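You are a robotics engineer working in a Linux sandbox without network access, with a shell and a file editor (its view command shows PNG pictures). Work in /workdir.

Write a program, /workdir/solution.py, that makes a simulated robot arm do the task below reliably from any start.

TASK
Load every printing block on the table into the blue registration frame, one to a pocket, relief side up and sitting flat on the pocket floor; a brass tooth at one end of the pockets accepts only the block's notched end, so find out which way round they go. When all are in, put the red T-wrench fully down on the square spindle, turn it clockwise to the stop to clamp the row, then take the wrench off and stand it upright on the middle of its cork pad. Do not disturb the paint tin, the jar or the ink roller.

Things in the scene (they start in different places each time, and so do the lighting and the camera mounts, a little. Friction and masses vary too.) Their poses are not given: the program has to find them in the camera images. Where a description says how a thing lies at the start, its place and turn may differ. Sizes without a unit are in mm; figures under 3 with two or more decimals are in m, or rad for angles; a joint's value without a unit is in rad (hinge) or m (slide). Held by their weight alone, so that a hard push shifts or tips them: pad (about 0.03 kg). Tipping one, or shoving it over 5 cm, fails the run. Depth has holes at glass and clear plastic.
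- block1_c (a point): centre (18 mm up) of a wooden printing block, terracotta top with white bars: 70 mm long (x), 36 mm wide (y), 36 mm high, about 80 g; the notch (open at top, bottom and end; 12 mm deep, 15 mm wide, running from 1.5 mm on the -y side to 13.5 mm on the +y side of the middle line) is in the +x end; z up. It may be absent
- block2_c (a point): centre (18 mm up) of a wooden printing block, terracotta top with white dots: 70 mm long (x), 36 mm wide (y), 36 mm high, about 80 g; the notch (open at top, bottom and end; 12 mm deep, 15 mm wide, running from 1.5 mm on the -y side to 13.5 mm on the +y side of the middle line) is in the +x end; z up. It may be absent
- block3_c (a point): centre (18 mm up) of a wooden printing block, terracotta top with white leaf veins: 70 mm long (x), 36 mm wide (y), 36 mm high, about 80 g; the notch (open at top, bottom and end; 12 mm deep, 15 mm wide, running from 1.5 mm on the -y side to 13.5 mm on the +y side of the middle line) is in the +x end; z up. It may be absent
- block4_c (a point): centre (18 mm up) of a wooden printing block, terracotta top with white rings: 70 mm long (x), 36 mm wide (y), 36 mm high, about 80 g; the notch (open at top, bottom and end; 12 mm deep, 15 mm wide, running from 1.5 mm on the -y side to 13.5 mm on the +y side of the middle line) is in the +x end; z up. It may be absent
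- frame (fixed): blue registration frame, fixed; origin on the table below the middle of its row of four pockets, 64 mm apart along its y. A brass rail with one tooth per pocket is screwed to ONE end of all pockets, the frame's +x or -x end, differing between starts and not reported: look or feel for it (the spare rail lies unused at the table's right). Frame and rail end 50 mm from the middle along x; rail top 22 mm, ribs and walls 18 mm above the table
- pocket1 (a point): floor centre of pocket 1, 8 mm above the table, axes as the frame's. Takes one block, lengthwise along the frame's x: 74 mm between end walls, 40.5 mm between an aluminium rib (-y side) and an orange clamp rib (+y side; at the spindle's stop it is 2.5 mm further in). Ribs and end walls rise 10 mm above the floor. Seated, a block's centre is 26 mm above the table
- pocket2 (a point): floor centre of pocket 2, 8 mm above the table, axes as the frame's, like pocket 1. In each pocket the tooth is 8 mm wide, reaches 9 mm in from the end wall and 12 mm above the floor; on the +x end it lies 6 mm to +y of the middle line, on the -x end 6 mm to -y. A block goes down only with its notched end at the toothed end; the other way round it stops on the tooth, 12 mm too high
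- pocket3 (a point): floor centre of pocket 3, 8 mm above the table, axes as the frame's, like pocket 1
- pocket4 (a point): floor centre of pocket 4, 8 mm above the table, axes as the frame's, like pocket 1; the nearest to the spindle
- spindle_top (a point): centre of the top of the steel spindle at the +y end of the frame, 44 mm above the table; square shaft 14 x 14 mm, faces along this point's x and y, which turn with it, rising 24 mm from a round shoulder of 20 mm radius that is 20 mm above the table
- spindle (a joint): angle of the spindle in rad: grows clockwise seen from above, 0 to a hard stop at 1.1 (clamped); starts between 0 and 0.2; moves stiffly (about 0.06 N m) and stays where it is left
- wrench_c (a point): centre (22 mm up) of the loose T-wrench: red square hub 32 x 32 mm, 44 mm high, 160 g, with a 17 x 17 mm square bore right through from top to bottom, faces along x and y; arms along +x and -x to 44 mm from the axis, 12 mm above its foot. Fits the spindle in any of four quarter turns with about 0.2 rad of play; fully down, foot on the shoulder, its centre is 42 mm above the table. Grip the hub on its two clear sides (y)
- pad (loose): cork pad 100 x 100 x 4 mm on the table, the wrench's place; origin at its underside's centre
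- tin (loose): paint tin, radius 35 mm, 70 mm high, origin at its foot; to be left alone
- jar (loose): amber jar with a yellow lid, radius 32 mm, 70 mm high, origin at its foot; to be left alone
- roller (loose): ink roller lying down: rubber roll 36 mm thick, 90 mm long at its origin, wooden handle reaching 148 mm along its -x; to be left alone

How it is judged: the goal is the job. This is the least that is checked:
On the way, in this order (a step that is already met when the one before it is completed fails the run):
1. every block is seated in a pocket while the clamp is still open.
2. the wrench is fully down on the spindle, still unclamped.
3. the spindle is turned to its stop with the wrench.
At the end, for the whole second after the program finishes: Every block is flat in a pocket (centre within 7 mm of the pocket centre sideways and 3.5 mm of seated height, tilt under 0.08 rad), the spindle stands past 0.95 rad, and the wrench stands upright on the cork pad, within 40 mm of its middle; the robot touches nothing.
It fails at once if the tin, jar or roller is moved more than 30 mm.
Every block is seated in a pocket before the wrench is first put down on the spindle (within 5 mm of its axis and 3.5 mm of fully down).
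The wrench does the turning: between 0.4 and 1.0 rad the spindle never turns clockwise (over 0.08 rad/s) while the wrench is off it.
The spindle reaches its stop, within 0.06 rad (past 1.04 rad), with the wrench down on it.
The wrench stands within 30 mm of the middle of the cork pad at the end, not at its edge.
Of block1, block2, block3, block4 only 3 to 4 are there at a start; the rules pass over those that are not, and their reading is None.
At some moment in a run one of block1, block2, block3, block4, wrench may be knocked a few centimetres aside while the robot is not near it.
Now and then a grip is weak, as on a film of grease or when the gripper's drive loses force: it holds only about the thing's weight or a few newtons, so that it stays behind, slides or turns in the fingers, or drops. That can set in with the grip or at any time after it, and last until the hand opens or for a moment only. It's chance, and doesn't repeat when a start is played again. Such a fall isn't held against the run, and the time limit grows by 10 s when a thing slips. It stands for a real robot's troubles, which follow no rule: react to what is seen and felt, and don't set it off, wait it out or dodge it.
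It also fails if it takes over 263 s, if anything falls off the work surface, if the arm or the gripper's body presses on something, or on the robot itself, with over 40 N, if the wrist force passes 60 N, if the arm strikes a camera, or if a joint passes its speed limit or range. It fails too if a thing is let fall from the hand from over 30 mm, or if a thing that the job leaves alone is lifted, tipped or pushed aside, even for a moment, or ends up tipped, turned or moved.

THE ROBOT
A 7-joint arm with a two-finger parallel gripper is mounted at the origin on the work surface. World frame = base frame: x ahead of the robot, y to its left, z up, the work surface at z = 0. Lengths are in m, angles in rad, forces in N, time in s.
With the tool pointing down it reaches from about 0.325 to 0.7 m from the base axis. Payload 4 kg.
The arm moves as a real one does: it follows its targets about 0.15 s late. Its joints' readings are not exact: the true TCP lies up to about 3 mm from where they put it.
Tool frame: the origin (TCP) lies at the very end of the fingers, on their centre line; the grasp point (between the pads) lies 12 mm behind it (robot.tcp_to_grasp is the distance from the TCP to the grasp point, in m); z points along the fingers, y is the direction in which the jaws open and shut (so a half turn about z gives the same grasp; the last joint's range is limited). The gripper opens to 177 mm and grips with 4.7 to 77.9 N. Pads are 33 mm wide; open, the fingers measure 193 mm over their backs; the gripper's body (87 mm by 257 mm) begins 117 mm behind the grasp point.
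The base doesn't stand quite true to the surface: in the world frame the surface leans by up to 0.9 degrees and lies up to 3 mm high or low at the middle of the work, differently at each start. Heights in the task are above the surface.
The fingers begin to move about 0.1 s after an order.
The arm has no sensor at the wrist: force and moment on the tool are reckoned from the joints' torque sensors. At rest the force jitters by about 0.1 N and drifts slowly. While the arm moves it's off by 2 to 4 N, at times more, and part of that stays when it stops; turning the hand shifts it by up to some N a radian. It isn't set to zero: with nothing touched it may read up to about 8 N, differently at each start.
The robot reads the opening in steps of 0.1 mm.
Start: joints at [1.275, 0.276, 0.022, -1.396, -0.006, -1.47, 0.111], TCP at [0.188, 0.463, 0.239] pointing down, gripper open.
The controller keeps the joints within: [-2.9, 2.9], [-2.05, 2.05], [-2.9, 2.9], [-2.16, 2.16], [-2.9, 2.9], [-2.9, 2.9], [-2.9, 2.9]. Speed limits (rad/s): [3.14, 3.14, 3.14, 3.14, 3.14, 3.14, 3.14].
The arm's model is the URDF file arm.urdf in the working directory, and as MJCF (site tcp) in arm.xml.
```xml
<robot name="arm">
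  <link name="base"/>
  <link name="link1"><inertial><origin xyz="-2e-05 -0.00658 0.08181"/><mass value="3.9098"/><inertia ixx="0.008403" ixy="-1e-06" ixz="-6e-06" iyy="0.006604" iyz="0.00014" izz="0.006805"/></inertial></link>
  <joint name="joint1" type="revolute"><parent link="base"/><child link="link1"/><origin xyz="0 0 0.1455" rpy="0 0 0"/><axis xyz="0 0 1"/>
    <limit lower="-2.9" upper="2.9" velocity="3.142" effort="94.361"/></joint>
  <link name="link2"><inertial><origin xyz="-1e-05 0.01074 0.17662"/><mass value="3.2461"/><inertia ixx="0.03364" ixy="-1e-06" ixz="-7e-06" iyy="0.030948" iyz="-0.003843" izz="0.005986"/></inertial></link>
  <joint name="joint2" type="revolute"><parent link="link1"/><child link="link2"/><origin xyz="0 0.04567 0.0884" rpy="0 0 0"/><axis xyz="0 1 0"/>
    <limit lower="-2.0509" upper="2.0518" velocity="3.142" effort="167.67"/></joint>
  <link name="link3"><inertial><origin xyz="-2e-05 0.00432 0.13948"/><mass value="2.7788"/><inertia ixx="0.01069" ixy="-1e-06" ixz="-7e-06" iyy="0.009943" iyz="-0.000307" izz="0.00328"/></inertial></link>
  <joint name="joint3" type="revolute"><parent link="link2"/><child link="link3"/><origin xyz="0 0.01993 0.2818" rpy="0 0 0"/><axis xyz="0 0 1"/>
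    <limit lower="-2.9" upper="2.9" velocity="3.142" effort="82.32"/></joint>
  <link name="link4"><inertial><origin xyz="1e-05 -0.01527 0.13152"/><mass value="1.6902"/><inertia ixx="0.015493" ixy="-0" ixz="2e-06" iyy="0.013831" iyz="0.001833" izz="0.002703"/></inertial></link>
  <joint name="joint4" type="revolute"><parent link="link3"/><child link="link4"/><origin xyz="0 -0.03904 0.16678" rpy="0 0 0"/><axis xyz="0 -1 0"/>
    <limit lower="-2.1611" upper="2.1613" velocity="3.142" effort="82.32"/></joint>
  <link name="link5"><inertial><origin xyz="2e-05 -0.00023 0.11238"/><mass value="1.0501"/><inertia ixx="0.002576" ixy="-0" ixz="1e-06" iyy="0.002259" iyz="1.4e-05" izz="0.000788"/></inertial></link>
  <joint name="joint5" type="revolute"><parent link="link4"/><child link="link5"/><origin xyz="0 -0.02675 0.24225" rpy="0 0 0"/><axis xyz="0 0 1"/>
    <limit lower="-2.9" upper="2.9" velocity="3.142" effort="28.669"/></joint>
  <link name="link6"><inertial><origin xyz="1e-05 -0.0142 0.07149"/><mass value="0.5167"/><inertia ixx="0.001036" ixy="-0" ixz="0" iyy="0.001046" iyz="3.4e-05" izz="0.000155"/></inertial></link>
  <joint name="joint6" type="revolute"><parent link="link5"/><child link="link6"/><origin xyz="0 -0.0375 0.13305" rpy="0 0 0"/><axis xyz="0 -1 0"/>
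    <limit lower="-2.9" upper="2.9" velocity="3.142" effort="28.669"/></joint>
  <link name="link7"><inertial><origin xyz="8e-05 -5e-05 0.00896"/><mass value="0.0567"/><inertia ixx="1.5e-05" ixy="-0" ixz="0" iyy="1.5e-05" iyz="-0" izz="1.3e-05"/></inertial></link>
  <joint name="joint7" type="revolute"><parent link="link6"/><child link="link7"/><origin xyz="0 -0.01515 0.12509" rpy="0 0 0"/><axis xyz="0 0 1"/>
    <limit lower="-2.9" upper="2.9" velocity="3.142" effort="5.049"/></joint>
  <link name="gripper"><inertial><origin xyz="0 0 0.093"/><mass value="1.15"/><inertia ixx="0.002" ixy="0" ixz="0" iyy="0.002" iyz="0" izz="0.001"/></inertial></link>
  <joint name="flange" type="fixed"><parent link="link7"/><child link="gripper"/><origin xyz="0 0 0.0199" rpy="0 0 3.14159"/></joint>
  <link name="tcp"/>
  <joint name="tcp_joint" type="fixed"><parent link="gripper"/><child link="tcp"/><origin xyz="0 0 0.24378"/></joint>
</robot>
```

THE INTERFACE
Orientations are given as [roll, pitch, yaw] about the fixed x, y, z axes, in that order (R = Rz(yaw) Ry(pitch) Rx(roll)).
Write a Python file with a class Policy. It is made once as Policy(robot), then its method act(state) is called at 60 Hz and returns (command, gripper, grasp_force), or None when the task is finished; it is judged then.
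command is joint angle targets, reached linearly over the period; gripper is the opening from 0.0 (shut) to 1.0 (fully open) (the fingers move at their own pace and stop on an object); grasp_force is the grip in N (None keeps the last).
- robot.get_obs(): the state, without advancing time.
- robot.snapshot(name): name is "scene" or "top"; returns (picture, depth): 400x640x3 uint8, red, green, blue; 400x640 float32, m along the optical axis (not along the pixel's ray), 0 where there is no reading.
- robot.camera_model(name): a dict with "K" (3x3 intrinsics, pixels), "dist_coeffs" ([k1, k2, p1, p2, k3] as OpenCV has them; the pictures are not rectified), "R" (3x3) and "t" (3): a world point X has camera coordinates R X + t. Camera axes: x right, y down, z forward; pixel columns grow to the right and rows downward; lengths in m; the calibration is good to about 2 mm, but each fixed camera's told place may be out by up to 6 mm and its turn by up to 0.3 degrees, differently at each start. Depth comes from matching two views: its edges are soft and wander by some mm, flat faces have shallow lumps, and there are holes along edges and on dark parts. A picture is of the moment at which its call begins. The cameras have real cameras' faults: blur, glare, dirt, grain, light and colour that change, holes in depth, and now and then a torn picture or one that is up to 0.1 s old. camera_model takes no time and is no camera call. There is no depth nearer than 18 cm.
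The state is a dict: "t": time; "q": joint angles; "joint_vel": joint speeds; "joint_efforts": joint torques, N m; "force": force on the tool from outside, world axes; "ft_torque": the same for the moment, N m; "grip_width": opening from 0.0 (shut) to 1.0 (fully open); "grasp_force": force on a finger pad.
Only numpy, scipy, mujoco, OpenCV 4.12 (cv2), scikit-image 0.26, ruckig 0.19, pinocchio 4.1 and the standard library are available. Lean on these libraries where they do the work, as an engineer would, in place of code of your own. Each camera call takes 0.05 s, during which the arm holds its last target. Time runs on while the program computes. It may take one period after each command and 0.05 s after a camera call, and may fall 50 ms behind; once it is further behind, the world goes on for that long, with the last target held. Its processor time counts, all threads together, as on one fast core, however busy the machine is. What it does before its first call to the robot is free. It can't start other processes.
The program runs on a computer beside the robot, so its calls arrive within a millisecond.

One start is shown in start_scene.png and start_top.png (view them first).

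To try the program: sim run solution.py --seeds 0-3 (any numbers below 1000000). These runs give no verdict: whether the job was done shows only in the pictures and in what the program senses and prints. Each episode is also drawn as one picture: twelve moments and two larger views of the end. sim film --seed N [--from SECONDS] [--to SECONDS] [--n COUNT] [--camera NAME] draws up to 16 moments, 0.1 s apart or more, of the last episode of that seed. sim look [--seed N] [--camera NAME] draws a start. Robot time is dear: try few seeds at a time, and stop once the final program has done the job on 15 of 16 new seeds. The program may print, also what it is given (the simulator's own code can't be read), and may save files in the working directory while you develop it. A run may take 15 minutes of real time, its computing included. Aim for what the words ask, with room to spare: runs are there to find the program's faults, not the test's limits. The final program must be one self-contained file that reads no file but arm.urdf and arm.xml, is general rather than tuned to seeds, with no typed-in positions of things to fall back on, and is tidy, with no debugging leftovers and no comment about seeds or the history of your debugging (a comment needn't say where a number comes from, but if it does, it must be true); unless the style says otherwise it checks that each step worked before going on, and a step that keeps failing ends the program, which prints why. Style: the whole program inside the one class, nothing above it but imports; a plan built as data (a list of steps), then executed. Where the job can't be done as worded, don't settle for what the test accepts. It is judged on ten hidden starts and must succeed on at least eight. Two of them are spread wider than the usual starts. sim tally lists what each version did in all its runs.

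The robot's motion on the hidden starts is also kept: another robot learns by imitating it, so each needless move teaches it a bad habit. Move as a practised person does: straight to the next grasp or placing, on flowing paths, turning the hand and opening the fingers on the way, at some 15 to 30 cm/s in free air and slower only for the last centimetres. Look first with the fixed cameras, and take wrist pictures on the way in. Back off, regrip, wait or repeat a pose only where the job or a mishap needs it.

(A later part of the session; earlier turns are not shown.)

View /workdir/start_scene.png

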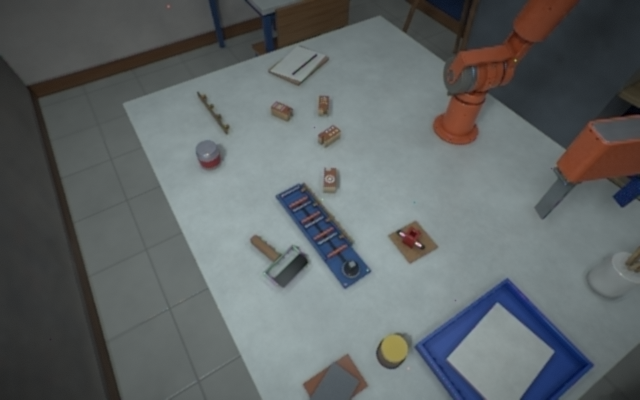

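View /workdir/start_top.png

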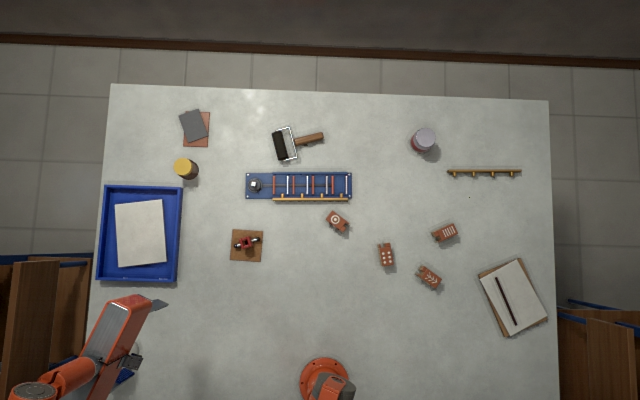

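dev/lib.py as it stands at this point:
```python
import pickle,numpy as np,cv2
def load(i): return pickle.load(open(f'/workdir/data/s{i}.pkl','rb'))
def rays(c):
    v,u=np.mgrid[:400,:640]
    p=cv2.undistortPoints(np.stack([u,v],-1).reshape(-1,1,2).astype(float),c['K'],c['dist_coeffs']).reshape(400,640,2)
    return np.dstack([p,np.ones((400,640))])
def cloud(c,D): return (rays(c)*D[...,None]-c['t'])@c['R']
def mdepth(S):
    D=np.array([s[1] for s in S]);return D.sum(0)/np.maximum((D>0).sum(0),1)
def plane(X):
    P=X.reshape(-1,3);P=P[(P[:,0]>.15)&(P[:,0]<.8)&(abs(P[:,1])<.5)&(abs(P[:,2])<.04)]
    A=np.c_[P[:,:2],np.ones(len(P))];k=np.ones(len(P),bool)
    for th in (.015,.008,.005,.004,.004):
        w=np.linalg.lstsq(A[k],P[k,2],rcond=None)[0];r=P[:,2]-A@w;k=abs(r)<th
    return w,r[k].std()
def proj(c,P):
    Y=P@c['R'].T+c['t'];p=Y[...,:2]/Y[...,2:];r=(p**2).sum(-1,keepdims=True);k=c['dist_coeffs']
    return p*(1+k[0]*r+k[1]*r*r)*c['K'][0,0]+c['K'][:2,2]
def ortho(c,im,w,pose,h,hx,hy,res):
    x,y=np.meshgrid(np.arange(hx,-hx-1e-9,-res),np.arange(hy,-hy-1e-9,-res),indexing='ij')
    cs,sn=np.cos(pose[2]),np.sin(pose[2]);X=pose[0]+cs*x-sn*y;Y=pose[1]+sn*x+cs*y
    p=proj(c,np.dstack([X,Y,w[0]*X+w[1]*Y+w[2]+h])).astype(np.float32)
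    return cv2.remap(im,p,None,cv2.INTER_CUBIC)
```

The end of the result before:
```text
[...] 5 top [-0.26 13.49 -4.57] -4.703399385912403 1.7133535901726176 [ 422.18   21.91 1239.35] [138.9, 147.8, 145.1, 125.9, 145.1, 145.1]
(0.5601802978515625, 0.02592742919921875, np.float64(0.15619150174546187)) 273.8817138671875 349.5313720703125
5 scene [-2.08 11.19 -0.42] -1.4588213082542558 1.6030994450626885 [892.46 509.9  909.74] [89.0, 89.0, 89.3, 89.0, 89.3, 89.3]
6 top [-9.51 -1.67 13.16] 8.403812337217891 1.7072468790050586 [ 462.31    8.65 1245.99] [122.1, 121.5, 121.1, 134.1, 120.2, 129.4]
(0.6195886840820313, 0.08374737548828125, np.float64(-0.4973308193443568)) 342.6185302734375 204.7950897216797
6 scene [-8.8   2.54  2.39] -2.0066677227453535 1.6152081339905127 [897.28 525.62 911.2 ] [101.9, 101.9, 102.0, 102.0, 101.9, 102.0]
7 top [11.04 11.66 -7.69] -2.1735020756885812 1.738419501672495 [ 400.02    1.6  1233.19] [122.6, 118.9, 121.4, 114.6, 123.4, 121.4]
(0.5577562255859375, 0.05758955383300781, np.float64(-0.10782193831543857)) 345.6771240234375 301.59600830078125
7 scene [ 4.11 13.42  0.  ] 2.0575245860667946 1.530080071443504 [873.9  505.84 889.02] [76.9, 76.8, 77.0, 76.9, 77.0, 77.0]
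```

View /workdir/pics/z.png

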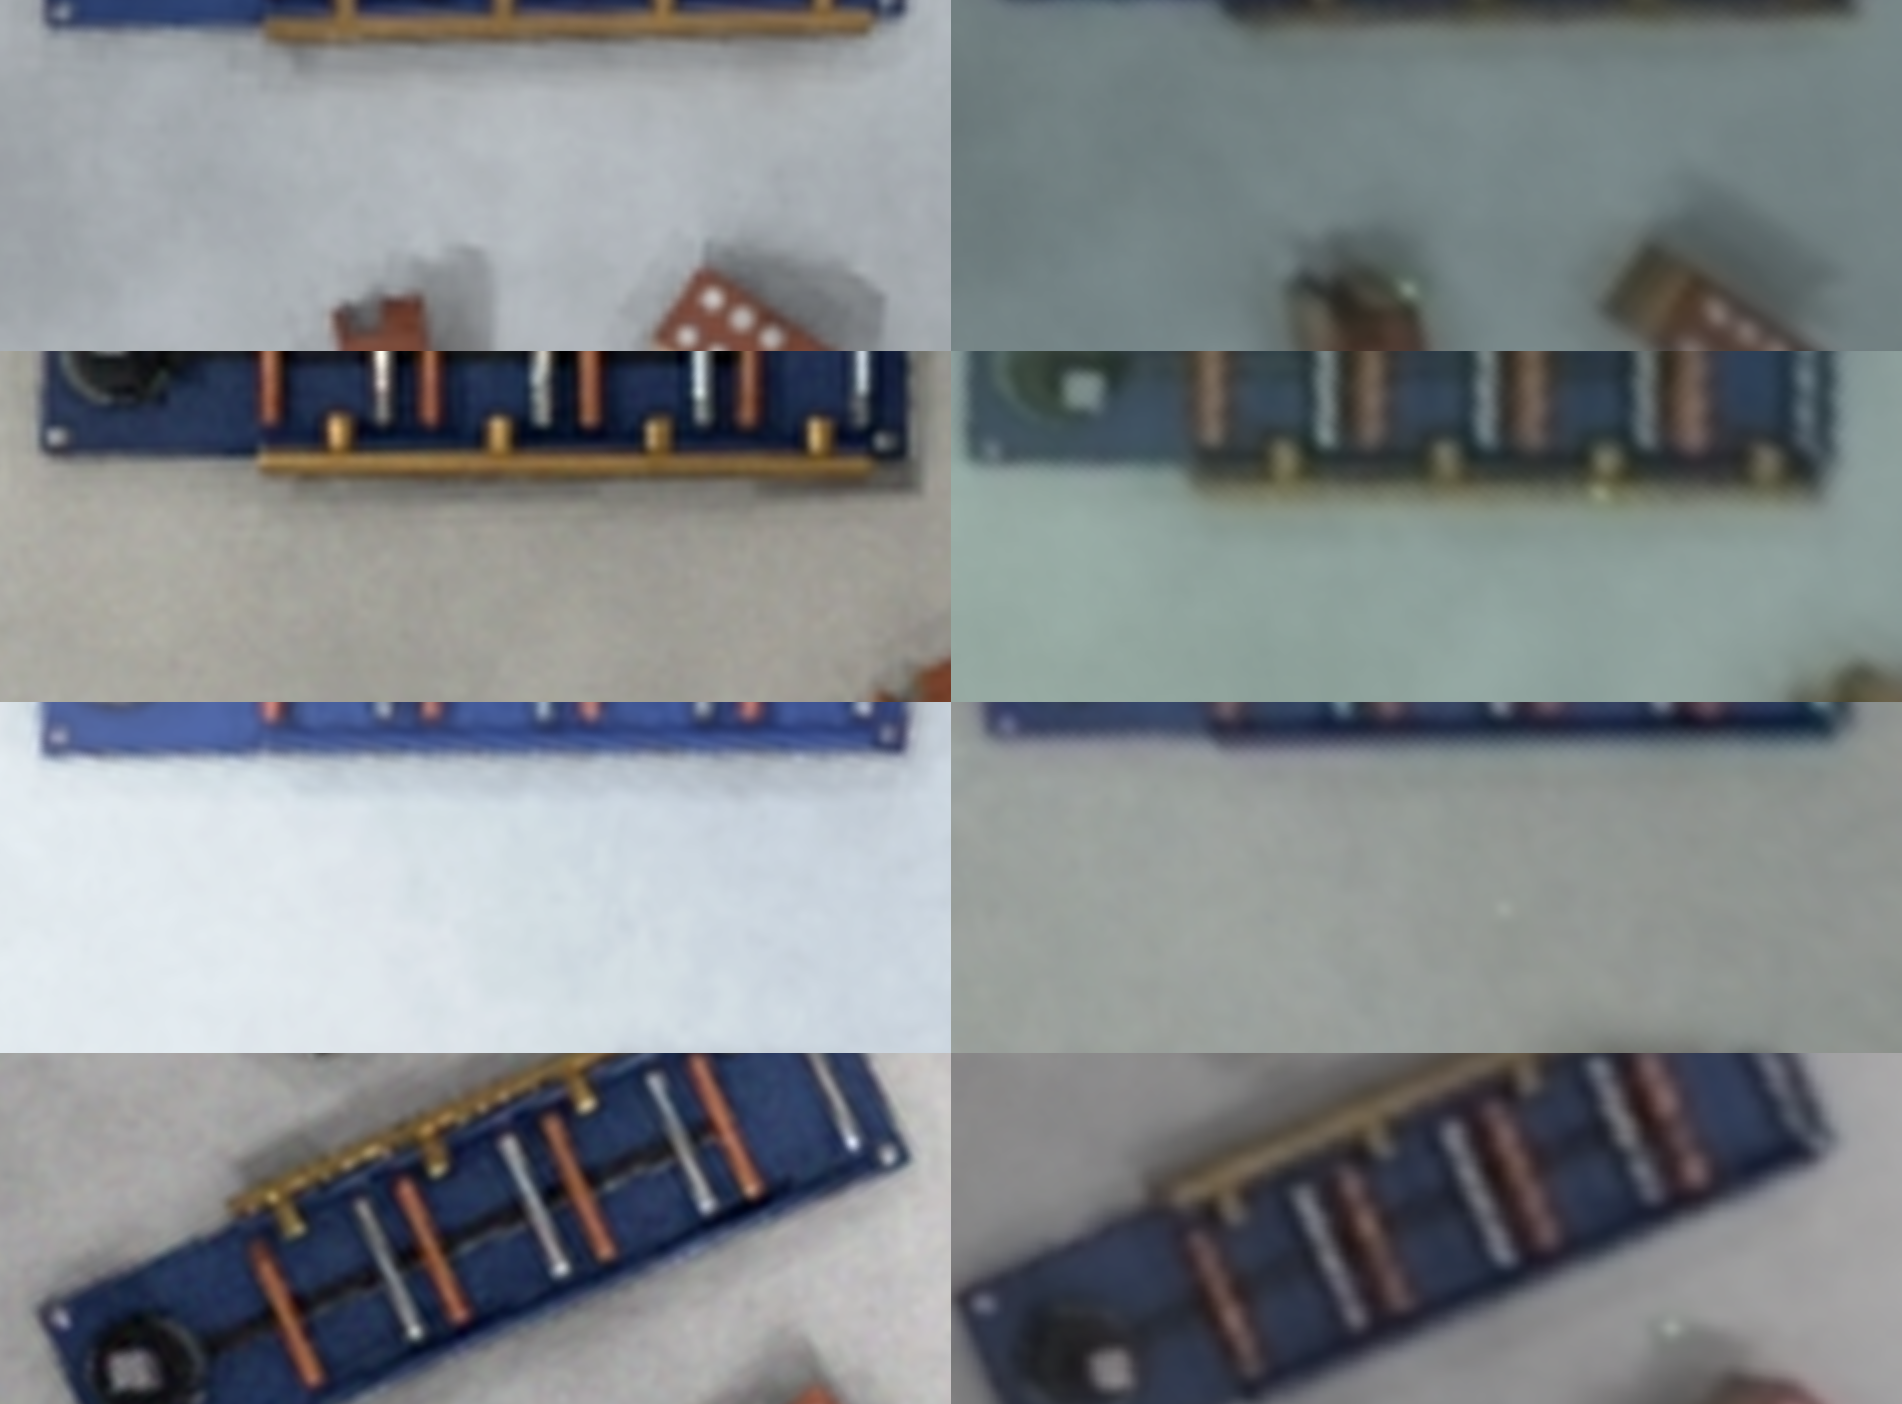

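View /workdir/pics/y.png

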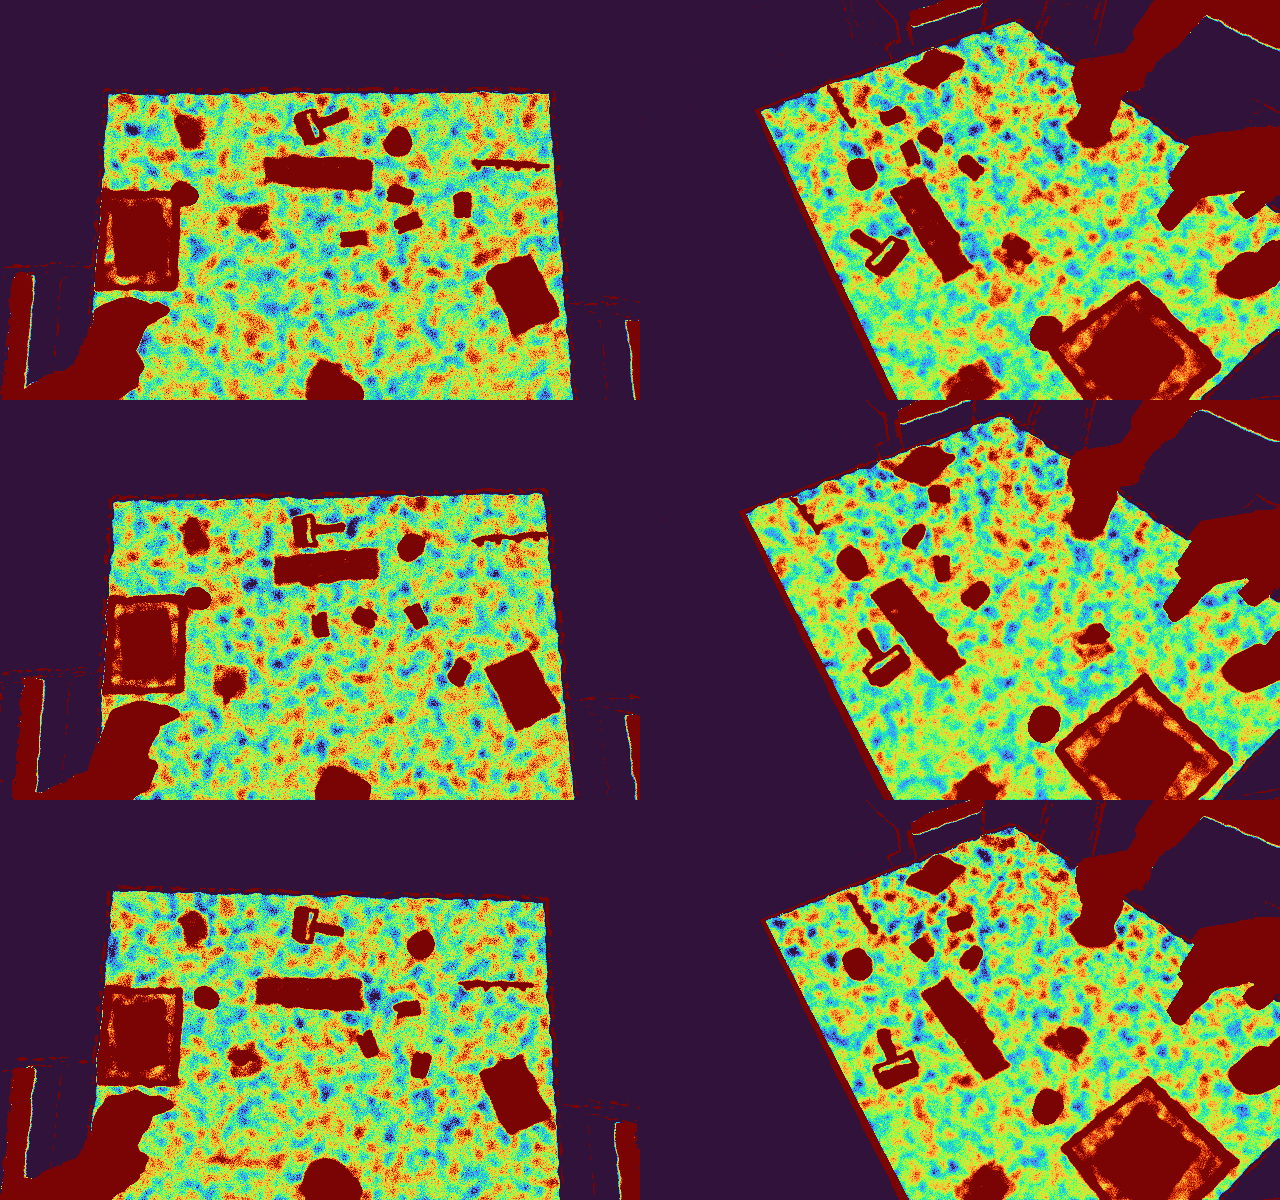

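```bash
cd /workdir; cat > dev/v3.py <<'E'
from lib import *
acc={1:[],-1:[]};sc=[];wr=[]
for i in range(8):
    d=load(i);c=d['top']['cam'];S=d['top']['shots'];X=cloud(c,mdepth(S));w,s=plane(X)
    im=np.mean([s[0] for s in S],0).astype(np.uint8);H=X[...,2]-X[...,:2]@w[:2]-w[2]
    f=im.astype(float);m=(f[...,2]>1.3*f[...,0]+5)&(abs(X[...,1])<.32)&(X[...,0]>.4)&(X[...,0]<.75)
    n,l,st,_=cv2.connectedComponentsWithStats(cv2.dilate(m.astype(np.uint8),np.ones((3,3))));m&=l==1+st[1:,4].argmax()
    (cx,cy),(a,b),an=cv2.minAreaRect((X[m][:,:2]*1e3).astype(np.float32))
    an=(an+45)%90-45;pose=(cx/1e3,cy/1e3,np.radians(an));print(np.round(pose,3),a,b,[np.abs(S[k][0].astype(int)-S[k+1][0]).mean().round(1) for k in range(5)])
    o=ortho(c,im,w,pose,.018,.06,.19,.0002)
    if i in(2,5):sc.append(o)
    if i in(2,5):
        c2=d['scene']['cam'];S2=d['scene']['shots'];sc.append(ortho(c2,np.mean([s[0] for s in S2],0).astype(np.uint8),plane(cloud(c2,mdepth(S2)))[0],pose,.018,.06,.19,.0002))
    m=(H>.03)&(H<.055)&(X[...,1]>.1)&(X[...,1]<.38)&(X[...,0]<.5)&(X[...,0]>.25)&(f[...,0]>1.5*f[...,1]);p=np.median(X[m],0)
    c2=d['scene']['cam'];S2=d['scene']['shots']
    wr.append(np.vstack([ortho(c,im,w,(p[0],p[1],0),.03,.07,.07,.0003),ortho(c2,np.mean([s[0] for s in S2],0).astype(np.uint8),w,(p[0],p[1],0),.02,.07,.07,.0003)]))
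for o in sc:
    for k in range(0,1900,50): o[:8+8*(k%250==200),k]=255
cv2.imwrite('/workdir/pics/z.png',np.vstack(sc[:3])[...,::-1])
cv2.imwrite('/workdir/pics/y.png',np.vstack([np.hstack(wr[:4]),np.hstack(wr[4:])])[...,::-1])
E
python3 dev/v3.py
```

View /workdir/pics/z.png

View /workdir/pics/y.png

```text
[ 0.676  0.004 -0.064] 283.4757080078125 86.12561798095703 [np.float64(5.3), np.float64(7.2), np.float64(16.8), np.float64(0.2), np.float64(0.2)]
[0.691 0.022 0.079] 90.06108856201172 347.9814453125 [np.float64(4.4), np.float64(16.5), np.float64(12.1), np.float64(0.3), np.float64(0.3)]
[ 0.608  0.066 -0.007] 345.9122619628906 84.5704116821289 [np.float64(4.5), np.float64(6.1), np.float64(5.3), np.float64(5.2), np.float64(4.4)]
[ 0.67  -0.006  0.001] 82.72463989257812 324.8394470214844 [np.float64(7.9), np.float64(3.7), np.float64(3.4), np.float64(2.5), np.float64(2.4)]
[0.684 0.087 0.125] 34.90007400512695 194.1485137939453 [np.float64(7.3), np.float64(18.7), np.float64(17.8), np.float64(7.8), np.float64(6.0)]
[0.653 0.041 0.16 ] 86.1529312133789 350.5096130371094 [np.float64(9.0), np.float64(2.8), np.float64(19.2), np.float64(19.2), np.float64(0.2)]
[ 0.619  0.086 -0.088] 346.06231689453125 84.64447784423828 [np.float64(6.5), np.float64(7.6), np.float64(13.6), np.float64(14.4), np.float64(10.1)]
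[ 0.666  0.046 -0.111] 345.47491455078125 84.3709945678711 [np.float64(3.6), np.float64(2.5), np.float64(6.7), np.float64(8.8), np.float64(2.0)]
numpy/_core/fromnumeric.py:3860: RuntimeWarning: Mean of empty slice.
  return _methods._mean(a, axis=axis, dtype=dtype,
numpy/_core/_methods.py:136: RuntimeWarning: invalid value encountered in divide
  ret = um.true_divide(
```

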